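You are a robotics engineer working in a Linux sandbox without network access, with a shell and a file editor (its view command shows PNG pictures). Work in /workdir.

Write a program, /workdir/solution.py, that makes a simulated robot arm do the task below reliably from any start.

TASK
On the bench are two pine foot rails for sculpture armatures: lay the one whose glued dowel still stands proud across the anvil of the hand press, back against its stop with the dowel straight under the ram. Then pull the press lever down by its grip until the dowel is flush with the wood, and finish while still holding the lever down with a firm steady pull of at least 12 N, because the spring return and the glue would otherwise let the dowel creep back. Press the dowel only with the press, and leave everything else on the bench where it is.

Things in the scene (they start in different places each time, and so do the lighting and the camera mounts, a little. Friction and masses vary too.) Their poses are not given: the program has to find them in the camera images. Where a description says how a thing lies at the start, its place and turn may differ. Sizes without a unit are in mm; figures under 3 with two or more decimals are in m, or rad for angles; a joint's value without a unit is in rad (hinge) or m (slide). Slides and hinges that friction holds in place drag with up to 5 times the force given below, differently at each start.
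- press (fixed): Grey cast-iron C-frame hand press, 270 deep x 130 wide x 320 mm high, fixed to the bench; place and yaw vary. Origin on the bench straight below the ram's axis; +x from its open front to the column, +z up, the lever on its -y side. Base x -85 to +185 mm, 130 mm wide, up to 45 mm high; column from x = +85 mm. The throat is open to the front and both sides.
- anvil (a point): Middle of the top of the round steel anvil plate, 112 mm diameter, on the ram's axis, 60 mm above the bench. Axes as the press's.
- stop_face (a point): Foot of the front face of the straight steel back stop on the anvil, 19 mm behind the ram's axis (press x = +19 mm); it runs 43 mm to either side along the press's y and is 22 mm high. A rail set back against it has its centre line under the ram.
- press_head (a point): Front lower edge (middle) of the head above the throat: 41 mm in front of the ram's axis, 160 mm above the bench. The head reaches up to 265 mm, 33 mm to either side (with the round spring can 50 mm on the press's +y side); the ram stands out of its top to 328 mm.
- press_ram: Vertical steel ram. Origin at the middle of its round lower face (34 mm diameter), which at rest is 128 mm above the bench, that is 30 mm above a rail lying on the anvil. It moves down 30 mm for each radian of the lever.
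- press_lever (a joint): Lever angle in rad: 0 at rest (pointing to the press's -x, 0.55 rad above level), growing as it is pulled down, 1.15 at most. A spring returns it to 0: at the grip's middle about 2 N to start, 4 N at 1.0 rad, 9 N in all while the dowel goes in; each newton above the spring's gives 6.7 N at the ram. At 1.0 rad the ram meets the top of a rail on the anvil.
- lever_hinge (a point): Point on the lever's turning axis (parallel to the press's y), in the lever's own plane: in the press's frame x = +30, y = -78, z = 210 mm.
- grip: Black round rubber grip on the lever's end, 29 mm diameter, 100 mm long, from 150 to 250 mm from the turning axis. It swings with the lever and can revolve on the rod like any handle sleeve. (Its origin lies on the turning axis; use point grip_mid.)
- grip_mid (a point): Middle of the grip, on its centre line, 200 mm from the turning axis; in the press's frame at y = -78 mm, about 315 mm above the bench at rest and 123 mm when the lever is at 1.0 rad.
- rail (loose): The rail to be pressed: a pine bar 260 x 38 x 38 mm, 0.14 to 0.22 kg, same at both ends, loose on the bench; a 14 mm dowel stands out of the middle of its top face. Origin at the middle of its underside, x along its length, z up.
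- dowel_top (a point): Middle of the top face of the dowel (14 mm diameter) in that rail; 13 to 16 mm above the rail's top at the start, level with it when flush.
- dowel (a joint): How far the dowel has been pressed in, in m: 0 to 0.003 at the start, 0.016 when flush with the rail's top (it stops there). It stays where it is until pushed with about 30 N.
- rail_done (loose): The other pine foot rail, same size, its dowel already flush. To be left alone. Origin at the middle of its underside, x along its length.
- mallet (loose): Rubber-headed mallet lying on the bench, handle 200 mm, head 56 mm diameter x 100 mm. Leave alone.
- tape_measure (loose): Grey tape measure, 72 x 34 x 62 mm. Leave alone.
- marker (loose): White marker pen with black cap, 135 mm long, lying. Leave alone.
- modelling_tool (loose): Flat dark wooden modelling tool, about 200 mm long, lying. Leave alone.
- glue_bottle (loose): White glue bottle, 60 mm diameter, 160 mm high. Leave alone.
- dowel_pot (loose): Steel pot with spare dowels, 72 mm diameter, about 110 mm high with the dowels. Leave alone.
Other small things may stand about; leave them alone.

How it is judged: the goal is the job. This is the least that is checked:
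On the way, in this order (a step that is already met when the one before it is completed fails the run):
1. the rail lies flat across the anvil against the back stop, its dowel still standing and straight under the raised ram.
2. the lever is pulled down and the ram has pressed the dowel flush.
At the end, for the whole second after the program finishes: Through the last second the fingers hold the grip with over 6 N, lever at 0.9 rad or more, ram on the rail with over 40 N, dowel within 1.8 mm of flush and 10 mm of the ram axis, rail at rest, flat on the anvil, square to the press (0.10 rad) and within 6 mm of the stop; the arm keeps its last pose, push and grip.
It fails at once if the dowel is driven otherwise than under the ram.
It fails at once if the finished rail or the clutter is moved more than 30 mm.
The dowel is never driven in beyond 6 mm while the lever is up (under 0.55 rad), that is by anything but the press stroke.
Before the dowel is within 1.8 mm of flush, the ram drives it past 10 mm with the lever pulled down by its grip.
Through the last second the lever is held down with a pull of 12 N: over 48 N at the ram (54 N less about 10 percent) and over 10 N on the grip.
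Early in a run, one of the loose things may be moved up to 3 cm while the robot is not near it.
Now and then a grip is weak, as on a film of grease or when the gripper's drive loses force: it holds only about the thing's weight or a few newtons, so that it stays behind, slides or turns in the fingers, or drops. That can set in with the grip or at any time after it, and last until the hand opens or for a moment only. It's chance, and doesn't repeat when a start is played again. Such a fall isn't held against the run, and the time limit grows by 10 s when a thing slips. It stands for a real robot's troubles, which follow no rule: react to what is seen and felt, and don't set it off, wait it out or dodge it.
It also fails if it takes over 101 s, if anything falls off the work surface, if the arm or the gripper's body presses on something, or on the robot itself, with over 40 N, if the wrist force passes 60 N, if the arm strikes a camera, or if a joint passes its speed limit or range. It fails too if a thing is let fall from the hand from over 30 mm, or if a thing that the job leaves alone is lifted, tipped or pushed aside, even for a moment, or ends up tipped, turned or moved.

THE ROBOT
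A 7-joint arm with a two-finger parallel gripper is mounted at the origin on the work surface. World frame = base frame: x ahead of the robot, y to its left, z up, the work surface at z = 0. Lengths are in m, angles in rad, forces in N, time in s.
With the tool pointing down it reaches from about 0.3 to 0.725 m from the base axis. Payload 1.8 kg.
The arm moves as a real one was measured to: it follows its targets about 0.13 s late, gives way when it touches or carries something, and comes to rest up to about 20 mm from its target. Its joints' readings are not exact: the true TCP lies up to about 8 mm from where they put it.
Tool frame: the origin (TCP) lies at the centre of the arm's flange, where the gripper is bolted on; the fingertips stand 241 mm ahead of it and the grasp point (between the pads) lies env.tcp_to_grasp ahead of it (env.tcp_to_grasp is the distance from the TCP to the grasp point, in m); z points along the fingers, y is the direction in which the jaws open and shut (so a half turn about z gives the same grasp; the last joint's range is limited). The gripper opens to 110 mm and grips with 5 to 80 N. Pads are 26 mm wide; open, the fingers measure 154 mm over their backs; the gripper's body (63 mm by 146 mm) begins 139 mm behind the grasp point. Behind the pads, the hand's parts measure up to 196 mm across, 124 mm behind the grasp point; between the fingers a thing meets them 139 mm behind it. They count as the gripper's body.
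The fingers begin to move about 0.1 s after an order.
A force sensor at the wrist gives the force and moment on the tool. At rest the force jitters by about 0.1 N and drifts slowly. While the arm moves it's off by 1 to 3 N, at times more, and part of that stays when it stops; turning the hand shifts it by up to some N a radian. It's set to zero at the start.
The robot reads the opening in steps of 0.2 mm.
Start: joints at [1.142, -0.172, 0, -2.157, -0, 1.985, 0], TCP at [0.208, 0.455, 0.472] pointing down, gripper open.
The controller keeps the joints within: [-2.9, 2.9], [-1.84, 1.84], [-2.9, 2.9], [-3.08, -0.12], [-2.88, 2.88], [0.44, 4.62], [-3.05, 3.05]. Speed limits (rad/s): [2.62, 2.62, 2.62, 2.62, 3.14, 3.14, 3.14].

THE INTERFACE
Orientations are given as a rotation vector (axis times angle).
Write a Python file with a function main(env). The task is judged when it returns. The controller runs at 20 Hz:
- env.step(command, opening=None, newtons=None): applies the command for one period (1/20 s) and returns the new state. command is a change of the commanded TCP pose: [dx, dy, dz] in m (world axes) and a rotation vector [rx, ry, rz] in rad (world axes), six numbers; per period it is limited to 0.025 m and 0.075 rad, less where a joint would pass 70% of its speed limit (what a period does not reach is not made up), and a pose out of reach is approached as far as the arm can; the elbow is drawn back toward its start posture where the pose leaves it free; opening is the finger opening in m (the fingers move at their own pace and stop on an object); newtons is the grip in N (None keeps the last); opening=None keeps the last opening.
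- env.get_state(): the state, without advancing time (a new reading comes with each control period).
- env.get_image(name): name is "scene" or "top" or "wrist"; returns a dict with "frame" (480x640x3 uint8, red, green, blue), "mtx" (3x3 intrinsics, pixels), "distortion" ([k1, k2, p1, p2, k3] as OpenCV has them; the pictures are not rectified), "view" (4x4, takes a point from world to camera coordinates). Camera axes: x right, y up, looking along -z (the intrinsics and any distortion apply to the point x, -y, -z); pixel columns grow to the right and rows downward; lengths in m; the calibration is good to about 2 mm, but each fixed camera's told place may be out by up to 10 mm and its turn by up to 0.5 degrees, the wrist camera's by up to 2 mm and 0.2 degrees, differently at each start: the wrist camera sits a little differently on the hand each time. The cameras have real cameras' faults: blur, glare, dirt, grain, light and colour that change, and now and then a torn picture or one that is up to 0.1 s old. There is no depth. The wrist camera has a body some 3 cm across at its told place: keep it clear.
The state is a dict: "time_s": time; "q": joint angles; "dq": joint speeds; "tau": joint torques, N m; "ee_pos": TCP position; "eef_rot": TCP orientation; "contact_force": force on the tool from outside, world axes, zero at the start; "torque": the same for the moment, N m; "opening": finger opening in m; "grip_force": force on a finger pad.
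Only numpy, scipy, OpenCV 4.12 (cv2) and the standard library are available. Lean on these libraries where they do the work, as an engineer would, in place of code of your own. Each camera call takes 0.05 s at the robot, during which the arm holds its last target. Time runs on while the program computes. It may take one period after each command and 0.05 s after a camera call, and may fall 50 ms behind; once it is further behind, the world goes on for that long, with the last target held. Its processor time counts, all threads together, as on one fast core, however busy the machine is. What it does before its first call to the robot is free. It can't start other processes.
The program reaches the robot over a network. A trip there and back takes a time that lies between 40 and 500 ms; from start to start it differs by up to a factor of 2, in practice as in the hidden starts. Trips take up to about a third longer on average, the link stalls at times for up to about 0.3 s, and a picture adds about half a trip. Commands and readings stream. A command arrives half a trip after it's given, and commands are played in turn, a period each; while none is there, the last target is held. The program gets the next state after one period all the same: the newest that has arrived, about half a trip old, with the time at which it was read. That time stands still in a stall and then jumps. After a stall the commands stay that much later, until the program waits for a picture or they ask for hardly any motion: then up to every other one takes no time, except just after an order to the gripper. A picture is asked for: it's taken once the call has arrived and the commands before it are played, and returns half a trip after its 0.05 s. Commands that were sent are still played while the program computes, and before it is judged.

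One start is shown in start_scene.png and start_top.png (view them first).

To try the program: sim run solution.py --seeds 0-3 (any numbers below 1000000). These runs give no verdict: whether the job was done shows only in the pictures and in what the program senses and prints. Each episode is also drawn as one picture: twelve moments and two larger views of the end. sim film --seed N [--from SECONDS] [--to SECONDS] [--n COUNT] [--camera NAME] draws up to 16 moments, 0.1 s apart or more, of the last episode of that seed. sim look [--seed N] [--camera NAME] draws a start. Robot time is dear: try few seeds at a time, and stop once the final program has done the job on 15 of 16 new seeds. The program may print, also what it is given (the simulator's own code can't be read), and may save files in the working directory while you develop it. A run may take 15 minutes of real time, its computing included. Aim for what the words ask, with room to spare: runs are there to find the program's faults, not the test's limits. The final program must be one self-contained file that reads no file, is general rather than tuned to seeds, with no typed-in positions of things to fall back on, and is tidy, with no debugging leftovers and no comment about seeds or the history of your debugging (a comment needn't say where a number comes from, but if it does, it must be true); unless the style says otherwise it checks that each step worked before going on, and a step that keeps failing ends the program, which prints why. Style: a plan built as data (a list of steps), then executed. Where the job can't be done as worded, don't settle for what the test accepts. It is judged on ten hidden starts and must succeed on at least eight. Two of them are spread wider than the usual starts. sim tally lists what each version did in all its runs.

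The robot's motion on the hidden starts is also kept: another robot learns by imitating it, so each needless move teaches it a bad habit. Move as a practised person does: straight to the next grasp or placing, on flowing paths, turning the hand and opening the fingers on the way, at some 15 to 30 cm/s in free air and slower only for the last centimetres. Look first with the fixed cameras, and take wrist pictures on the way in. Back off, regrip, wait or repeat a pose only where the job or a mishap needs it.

View /workdir/start_scene.png

View /workdir/start_top.png

```bash
cd /workdir; ls -la; sim --help; sim run --help; sim look --help; sim film --help; nproc; python3 -V
```

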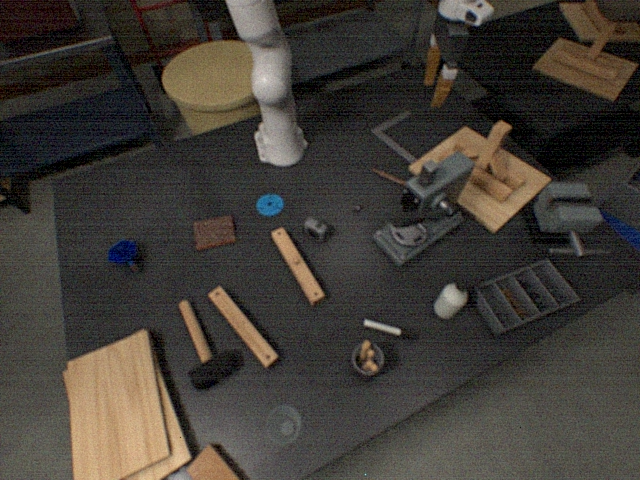

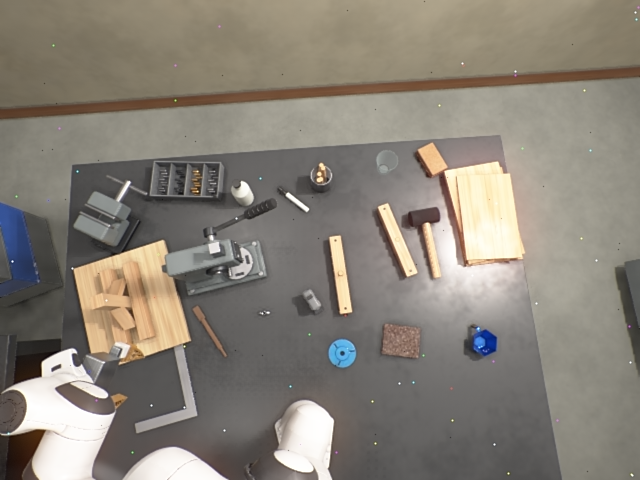

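```text
total 924
drwxr-xr-x  3 agent agent   4096 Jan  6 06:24 .
drwxr-xr-x 23 root  root    4096 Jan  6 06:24 ..
drwxr-xr-x  2 agent agent   4096 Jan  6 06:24 pics
-rw-r--r--  1 agent agent 620670 Jan  1  1970 start_scene.png
-rw-r--r--  1 agent agent 308299 Jan  1  1970 start_top.png
usage: sim [-h] {run,look,film,tally} ...

positional arguments:
  {run,look,film,tally}

options:
  -h, --help            show this help message and exit
usage: sim run [-h] [--seeds SEEDS] [--film] program

positional arguments:
  program

options:
  -h, --help     show this help message and exit
  --seeds SEEDS
  --film
usage: sim look [-h] [--seed SEED] [--camera CAMERA]

options:
  -h, --help       show this help message and exit
  --seed SEED
  --camera CAMERA
usage: sim film [-h] [--seed SEED] [--from START] [--to STOP] [--n N]
                [--camera CAMERA]

options:
  -h, --help       show this help message and exit
  --seed SEED
  --from START
  --to STOP
  --n N
  --camera CAMERA
4
Python 3.13.15
```

```bash
cd /workdir; for s in 0 1 2 3; do time sim look --seed $s; done; sim look --seed 1 --camera wrist; ls -la pics; sim tally; python3 -c "import matplotlib" ; pip list 2>/dev/null
```

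```text
picture: /workdir/pics/look_1.png
picture: /workdir/pics/look_2.png
picture: /workdir/pics/look_3.png
picture: /workdir/pics/look_4.png
picture: /workdir/pics/look_5.png
total 2124
drwxr-xr-x 2 agent agent   4096 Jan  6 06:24 .
drwxr-xr-x 3 agent agent   4096 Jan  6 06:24 ..
-rw-r--r-- 1 agent agent 612884 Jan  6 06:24 look_1.png
-rw-r--r-- 1 agent agent 364650 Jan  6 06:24 look_2.png
-rw-r--r-- 1 agent agent 368231 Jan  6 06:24 look_3.png
-rw-r--r-- 1 agent agent 368883 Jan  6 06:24 look_4.png
-rw-r--r-- 1 agent agent 442191 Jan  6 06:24 look_5.png
no runs yet

real	0m2.546s
user	0m0.030s
sys	0m0.007s

real	0m2.792s
user	0m0.022s
sys	0m0.009s

real	0m2.844s
user	0m0.021s
sys	0m0.012s

real	0m2.488s
user	0m0.021s
sys	0m0.008s
Traceback (most recent call last):
  File "<string>", line 1, in <module>
    import matplotlib
ModuleNotFoundError: No module named 'matplotlib'
```

View /workdir/pics/look_1.png

View /workdir/pics/look_2.png

View /workdir/pics/look_5.png

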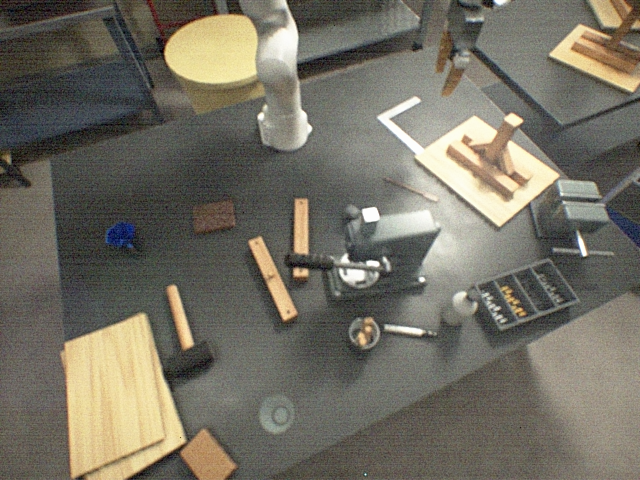

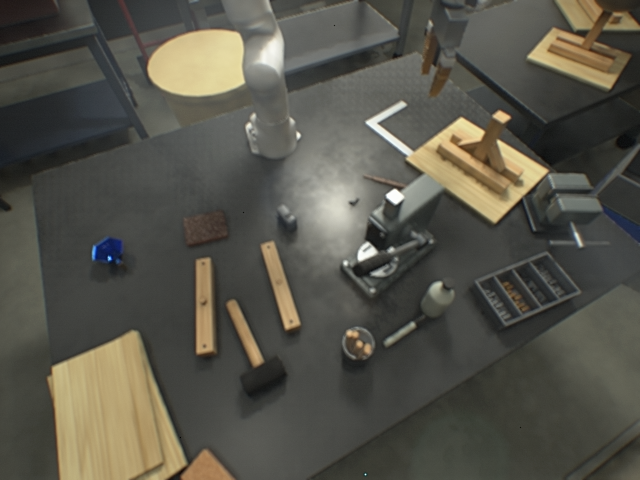

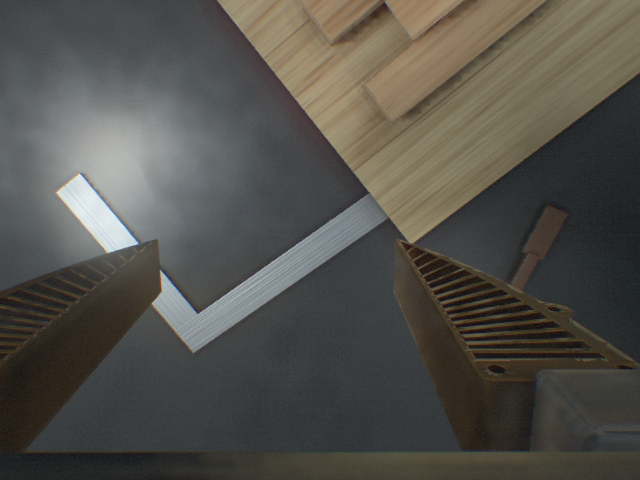

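```bash
cd /workdir; mkdir -p data; cat > grab.py <<'E'
import pickle, time, os, numpy as np
def main(env):
    s=env.get_state()
    d={'state':s,'g':env.tcp_to_grasp}
    for n in ['top','scene','wrist','top','scene']:
        d.setdefault(n,[]).append(env.get_image(n))
        print(n, env.get_state()['time_s'])
    k=len([f for f in os.listdir('/workdir/data') if f.startswith('g')])
    fn='/workdir/data/g%d_%d.pkl'%(k,os.getpid())
    pickle.dump(d,open(fn,'wb'))
    print(fn, [a for a in dir(env) if not a.startswith('_')])
    if k==0:
        np.set_printoptions(precision=4,suppress=True)
        print(s, env.tcp_to_grasp)
        for n in ['top','scene','wrist']:
            print(n,{k:v for k,v in d[n][0].items() if k!='frame'})
E
time sim run grab.py --seeds 0-1; ls data; sim tally
```

```text
seed 0: ran (3.14 s)
  peaks (forces smoothed over 0.04 s; joint_speed as a share of its limit): {'wrist_N': 0.05, 'joint_speed': 0.0}
  printed:
    top 0.2583
    scene 0.6583
    wrist 1.0
    top 1.3917
    scene 1.7083
    /workdir/data/g1_1185.pkl ['MotionError', 'get_image', 'get_state', 'step', 'tcp_to_grasp']
seed 1: ran (2.63 s)
  peaks (forces smoothed over 0.04 s; joint_speed as a share of its limit): {'wrist_N': 0.05, 'joint_speed': 0.0}
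  printed:
    top 0.2
    scene 0.4417
    wrist 0.7
    top 0.9583
    scene 1.2667
    /workdir/data/g0_1184.pkl ['MotionError', 'get_image', 'get_state', 'step', 'tcp_to_grasp']
    {'time_s': 0.0, 'q': array([ 1.142 , -0.1719, -0.    , -2.1579,  0.    ,  1.9852, -0.    ]), 'dq': array([-0.001 ,  0.0002,  0.0014,  0.0008,  0.0009,  0.0006,  0.0005]), 'tau': array([ -0.0096, -26.9754,  -0.1266,  25.2656,   0.735 ,   2.6921,
            -0.0547]), 'ee_pos': array([0.2078, 0.4545, 0.472 ]), 'eef_rot': array([ 2.6429,  1.6977, -0.001 ]), 'contact_force': array([0., 0., 0.]), 'torque': array([ 0.0061, -0.0139,  0.0041]), 'grip_force': 0.0, 'opening': 0.11054399999999999} 0.2224
    top {'mtx': array([[390.05,   0.  , 321.43],
           [  0.  , 389.66, 240.47],
           [  0.  ,   0.  ,   1.  ]]), 'distortion': array([-0.0533,  0.0613,  0.0001,  0.0002, -0.0203]), 'view': array([[-0.0396, -0.9991, -0.0123, -0.0624],
           [ 0.9751, -0.0413,  0.2181, -0.5654],
           [-0.2184, -0.0033,  0.9758, -1.2362],
           [ 0.    ,  0.    ,  0.    ,  1.    ]])}
    scene {'mtx': array([[351.7333,   0.    , 324.14  ],
           [  0.    , 351.7333, 235.1933],
           [  0.    ,   0.    ,   1.    ]]), 'distortion': array([0., 0., 0., 0., 0.]), 'view': array([[ 0.4628,  0.8864,  0.0083, -0.1745],
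           [-0.7533,  0.3884,  0.5307,  0.3346],
           [ 0.4672, -0.2519,  0.8475, -1.2714],
           [ 0.    ,  0.    ,  0.    ,  1.    ]])}
    wrist {'mtx': array([[489.59,   0.  , 316.41],
           [  0.  , 489.59, 217.19],
           [  0.  ,   0.  ,   1.  ]]), 'distortion': array([0., 0., 0., 0., 0.]), 'view': array([[ 0.9087, -0.4173, -0.0006, -0.0169],
           [ 0.4076,  0.888 , -0.2129, -0.4614],
           [ 0.0894,  0.1932,  0.9771, -0.5628],
           [ 0.    ,  0.    ,  0.    ,  1.    ]])}
2 run
g0_1184.pkl
g1_1185.pkl
version 1, grab.py: 2 runs, on seeds 0-1; peak wrist force 0 N, highest fall 0 mm, largest shift of a thing to be left alone 0 mm
The program as it stands hasn't run.

real	0m4.344s
user	0m0.021s
sys	0m0.005s
```

```bash
cd /workdir; mv data/g1_1185.pkl data/s0.pkl; mv data/g0_1184.pkl data/s1.pkl; cat > grab.py <<'E'
import pickle, os
def main(env):
    d={'state':env.get_state()}
    for n in ['top','scene']:
        d.setdefault(n,[]).append(env.get_image(n))
    fn='/workdir/data/g%d.pkl'%os.getpid()
    pickle.dump(d,open(fn,'wb'))
    print(fn)
E
cat > ren.py <<'E'
import sys,re,os
pre=sys.argv[1]
for l in sys.stdin:
    m=re.match(r'seed (\d+):',l)
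    if m: s=m.group(1)
    m=re.search(r'(/workdir/data/g\d+.pkl)',l)
    if m: os.rename(m.group(1),'/workdir/data/%s%s.pkl'%(pre,s))
    else: print(l,end='')
E
sim run grab.py --seeds 2-23 | python3 ren.py s | grep seed; cat > mont.py <<'E'
import pickle,cv2,numpy as np
for cam in ['top','scene']:
  for k in range(2):
    ims=[]
    for s in range(12*k,12*k+12):
        d=pickle.load(open(f'data/s{s}.pkl','rb'))
        im=d[cam][0]['frame'][:,:,::-1].copy()
        im=im[100:450,60:560].copy() if cam=='top' else im[100:450,100:600].copy()
        cv2.putText(im,str(s),(5,20),0,.7,(0,255,0),2); ims.append(im)
    cv2.imwrite(f'm_{cam}{k}.png',np.vstack([np.hstack(ims[i*3:i*3+3]) for i in range(4)]))
E
python3 mont.py
```

View /workdir/m_top0.png

View /workdir/m_top1.png

View /workdir/m_scene0.png

```text
seed 2: ran (2.07 s)
seed 3: ran (1.85 s)
seed 4: ran (2.0 s)
seed 5: ran (2.09 s)
seed 6: ran (1.89 s)
seed 7: ran (1.88 s)
seed 8: ran (2.0 s)
seed 9: ran (1.99 s)
seed 10: ran (1.87 s)
seed 11: ran (2.13 s)
seed 12: ran (1.89 s)
seed 13: ran (2.13 s)
seed 14: ran (1.91 s)
seed 15: ran (1.93 s)
seed 16: ran (1.97 s)
seed 17: ran (1.86 s)
seed 18: ran (2.09 s)
seed 19: ran (2.16 s)
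seed 20: ran (1.84 s)
seed 21: ran (1.95 s)
seed 22: ran (2.13 s)
seed 23: ran (2.19 s)
```

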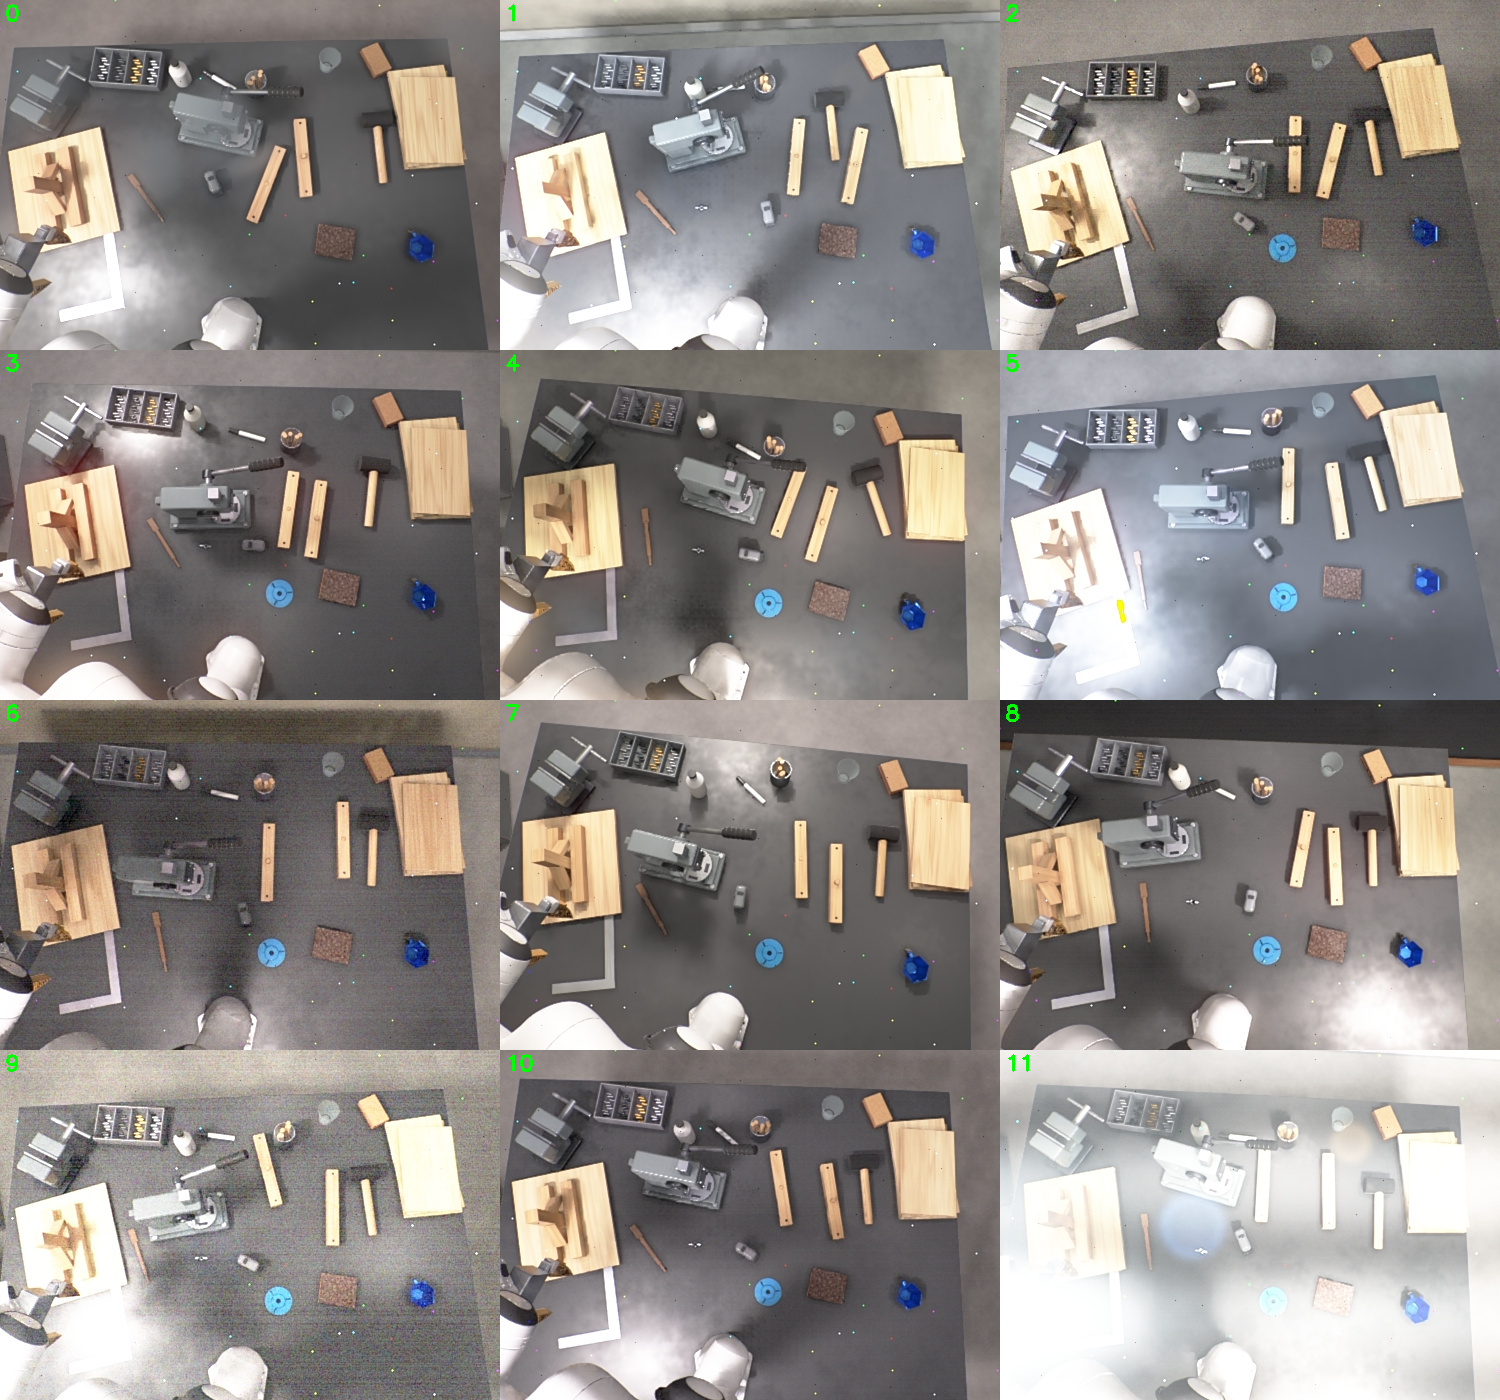

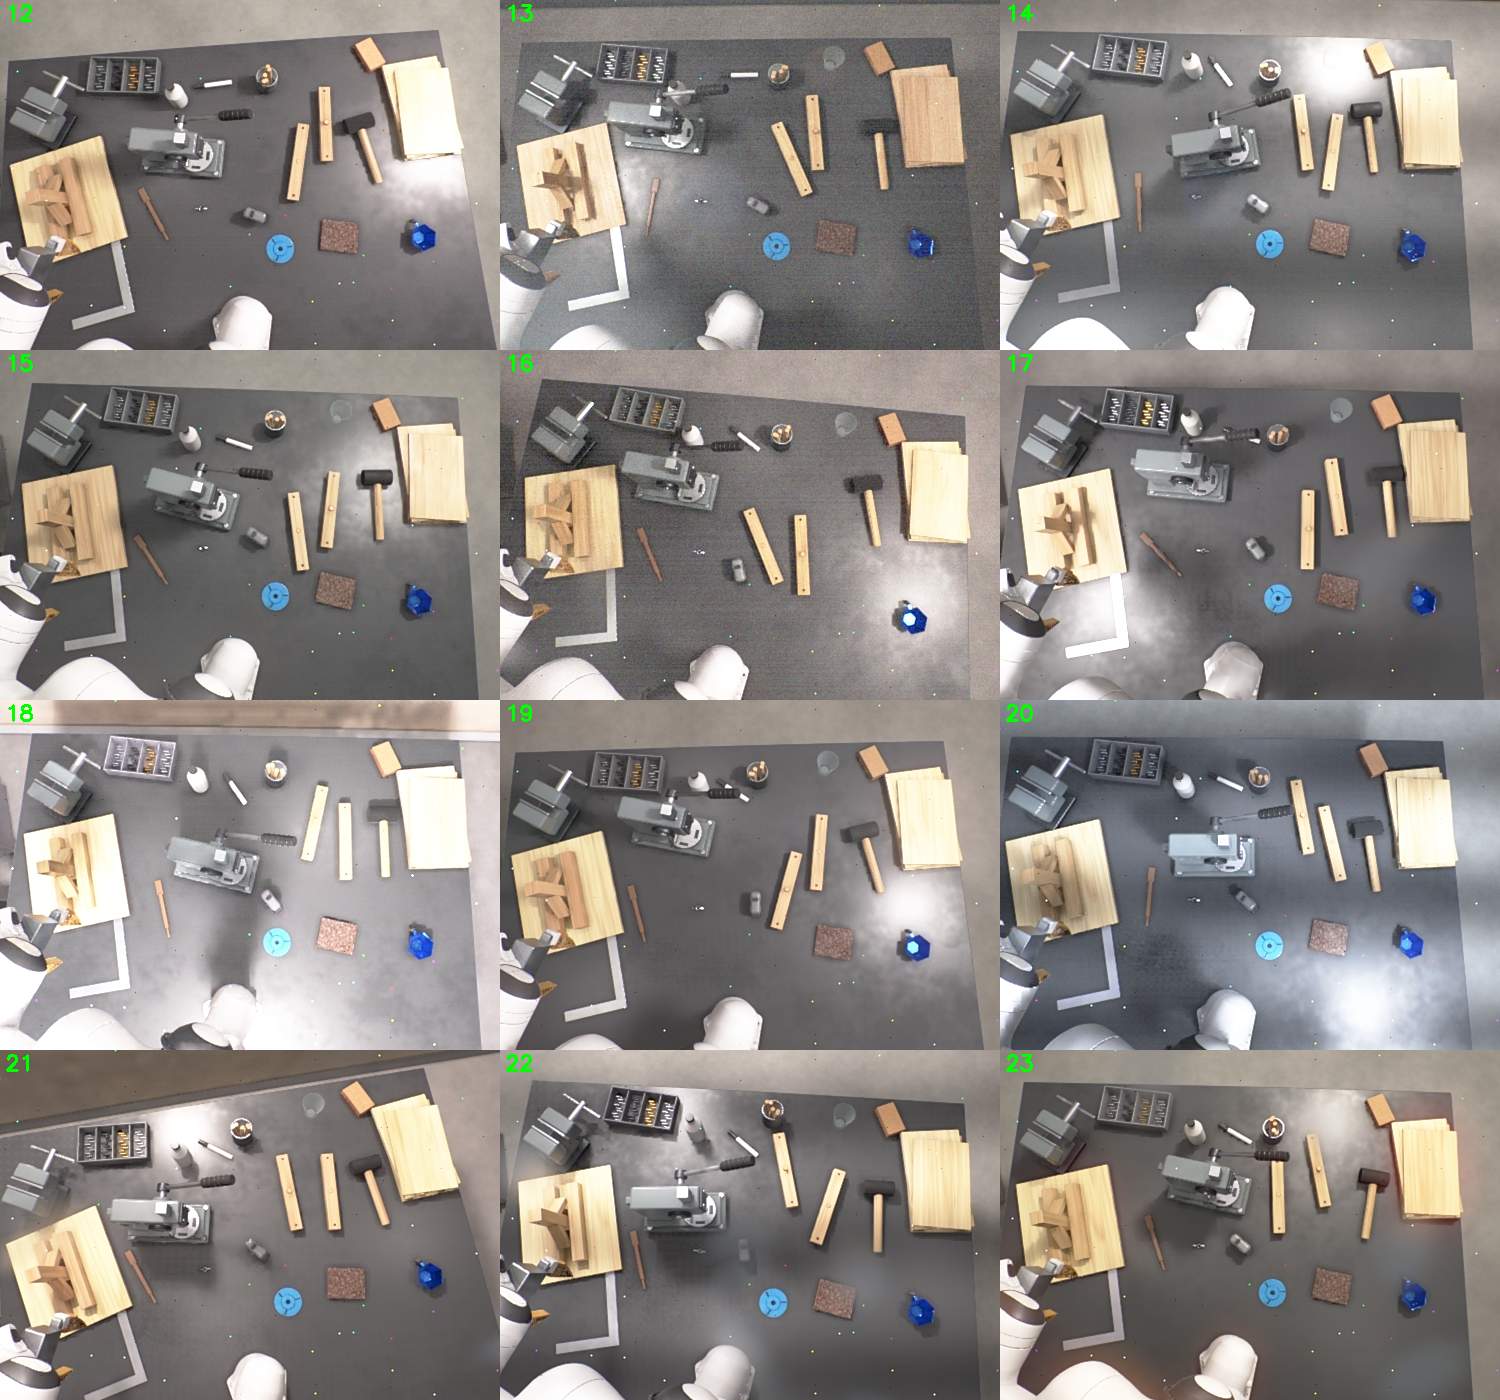

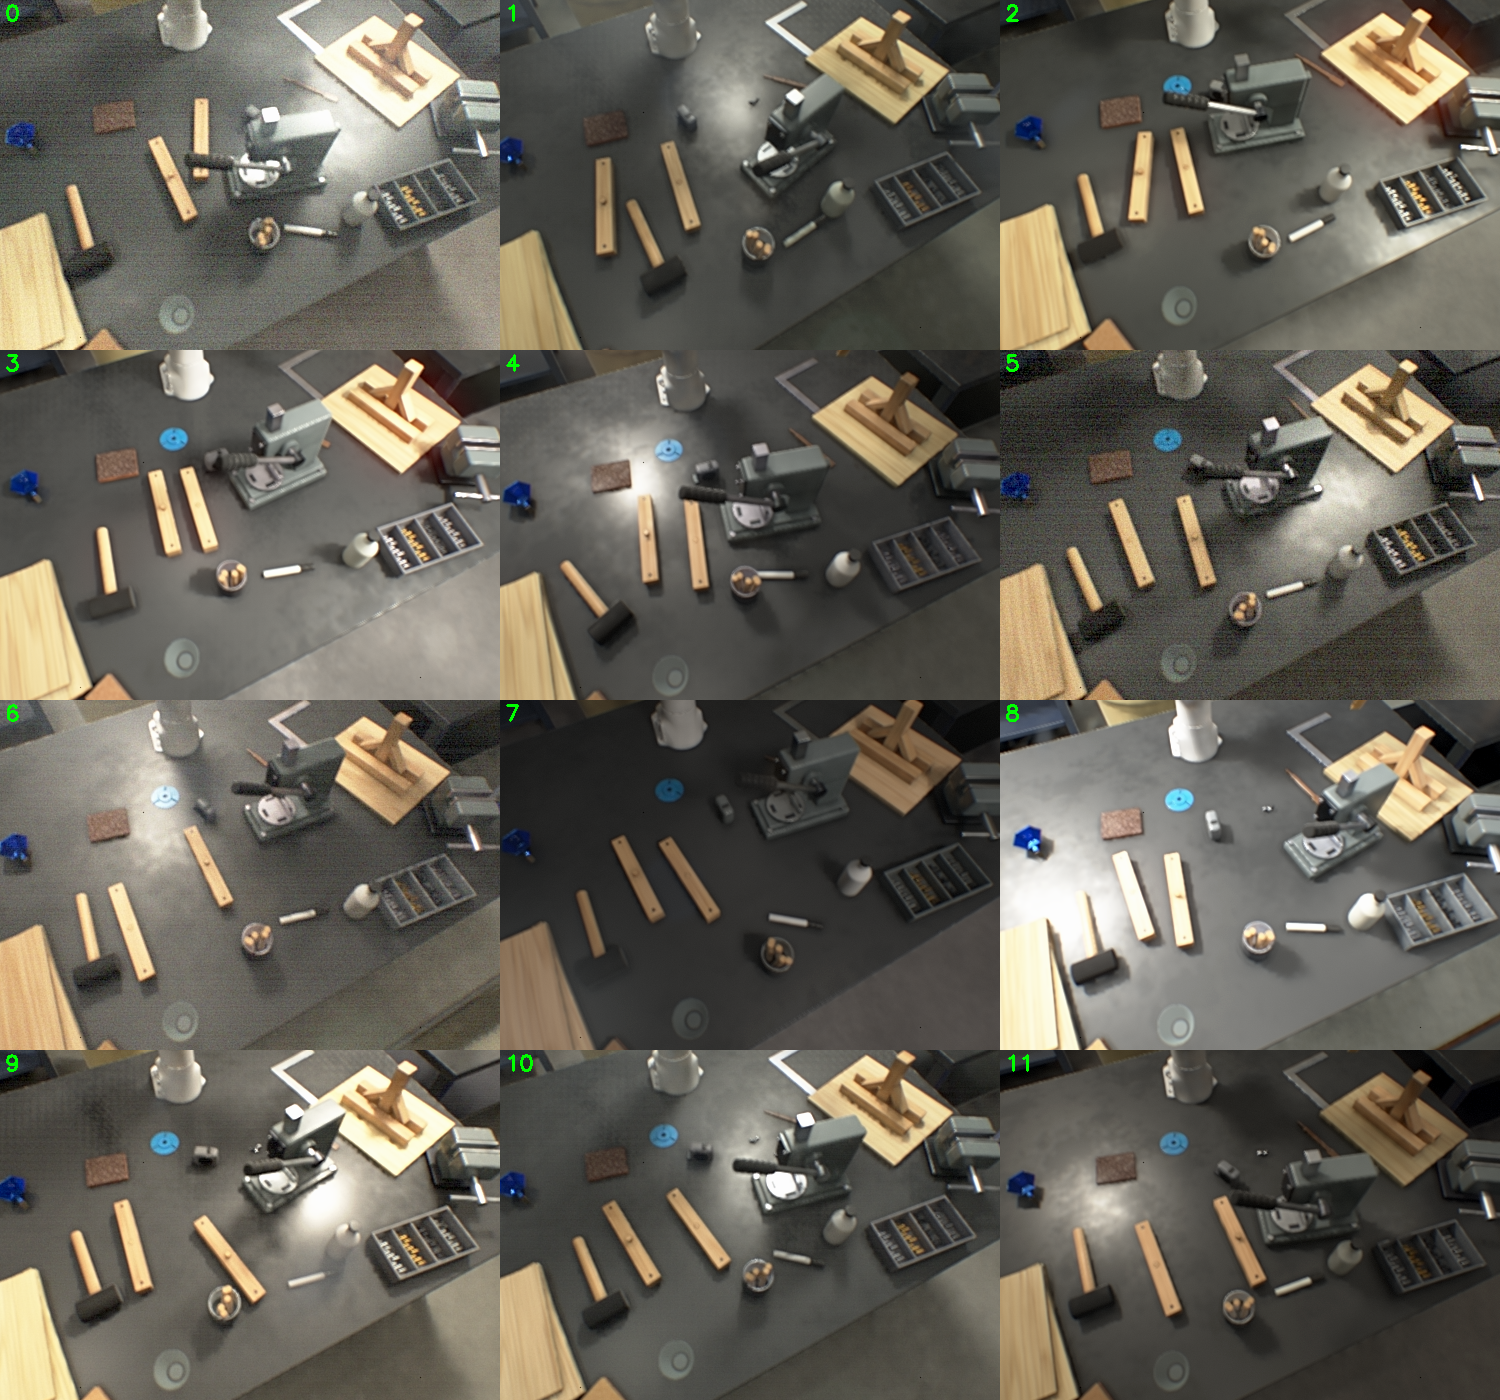

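```bash
cd /workdir; cat > z.py <<'E'
import pickle,cv2,numpy as np
ims=[]
for s,cam,x,y in [(12,'top',170,170),(4,'scene',220,210),(3,'top',200,180),(8,'scene',200,180)]:
    d=pickle.load(open(f'data/s{s}.pkl','rb'))
    im=d[cam][0]['frame'][:,:,::-1][y:y+150,x:x+290 ]
    ims.append(cv2.resize(im,None,fx=3.2,fy=3.2,interpolation=cv2.INTER_CUBIC))
cv2.imwrite('z.png',np.vstack([np.hstack(ims[:2]),np.hstack(ims[2:])]))
from scipy.spatial.transform import Rotation as R
np.set_printoptions(precision=4,suppress=True)
for s in range(2):
    d=pickle.load(open(f'data/s{s}.pkl','rb'))
    T=np.eye(4);T[:3,:3]=R.from_rotvec(d['state']['eef_rot']).as_matrix();T[:3,3]=d['state']['ee_pos']
    print(T)
    print(np.linalg.inv(T)@np.linalg.inv(d['wrist'][0]['view']))
    for c in ['top','scene']: print(c,np.linalg.inv(d[c][0]['view'])[:3,3], d[c][0]['mtx'][0])
E
python3 z.py
```

View /workdir/z.png

```text
[[ 0.4158  0.9094 -0.0003  0.2078]
 [ 0.9094 -0.4158 -0.0007  0.4545]
 [-0.0008 -0.     -1.      0.472 ]
 [ 0.      0.      0.      1.    ]]
[[-0.0017  0.9772  0.2121  0.0708]
 [ 1.      0.0015  0.001   0.0181]
 [ 0.0006  0.2121 -0.9772  0.0203]
 [ 0.      0.      0.      1.    ]]
top [ 0.3012 -0.1019  1.311 ] [390.05   0.   321.43]
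scene [ 0.9223 -0.2753  0.9436] [351.7333   0.     324.14  ]
[[ 0.4158  0.9095 -0.0003  0.2078]
 [ 0.9095 -0.4158 -0.0007  0.4545]
 [-0.0008 -0.     -1.      0.472 ]
 [ 0.      0.      0.      1.    ]]
[[-0.0017  0.9772  0.2122  0.0708]
 [ 1.      0.0015  0.001   0.0181]
 [ 0.0006  0.2122 -0.9772  0.0203]
 [ 0.      0.      0.      1.    ]]
top [ 0.2788 -0.0899  1.3289] [390.05   0.   321.43]
scene [ 0.9269 -0.2955  0.9014] [351.7333   0.     324.14  ]
```

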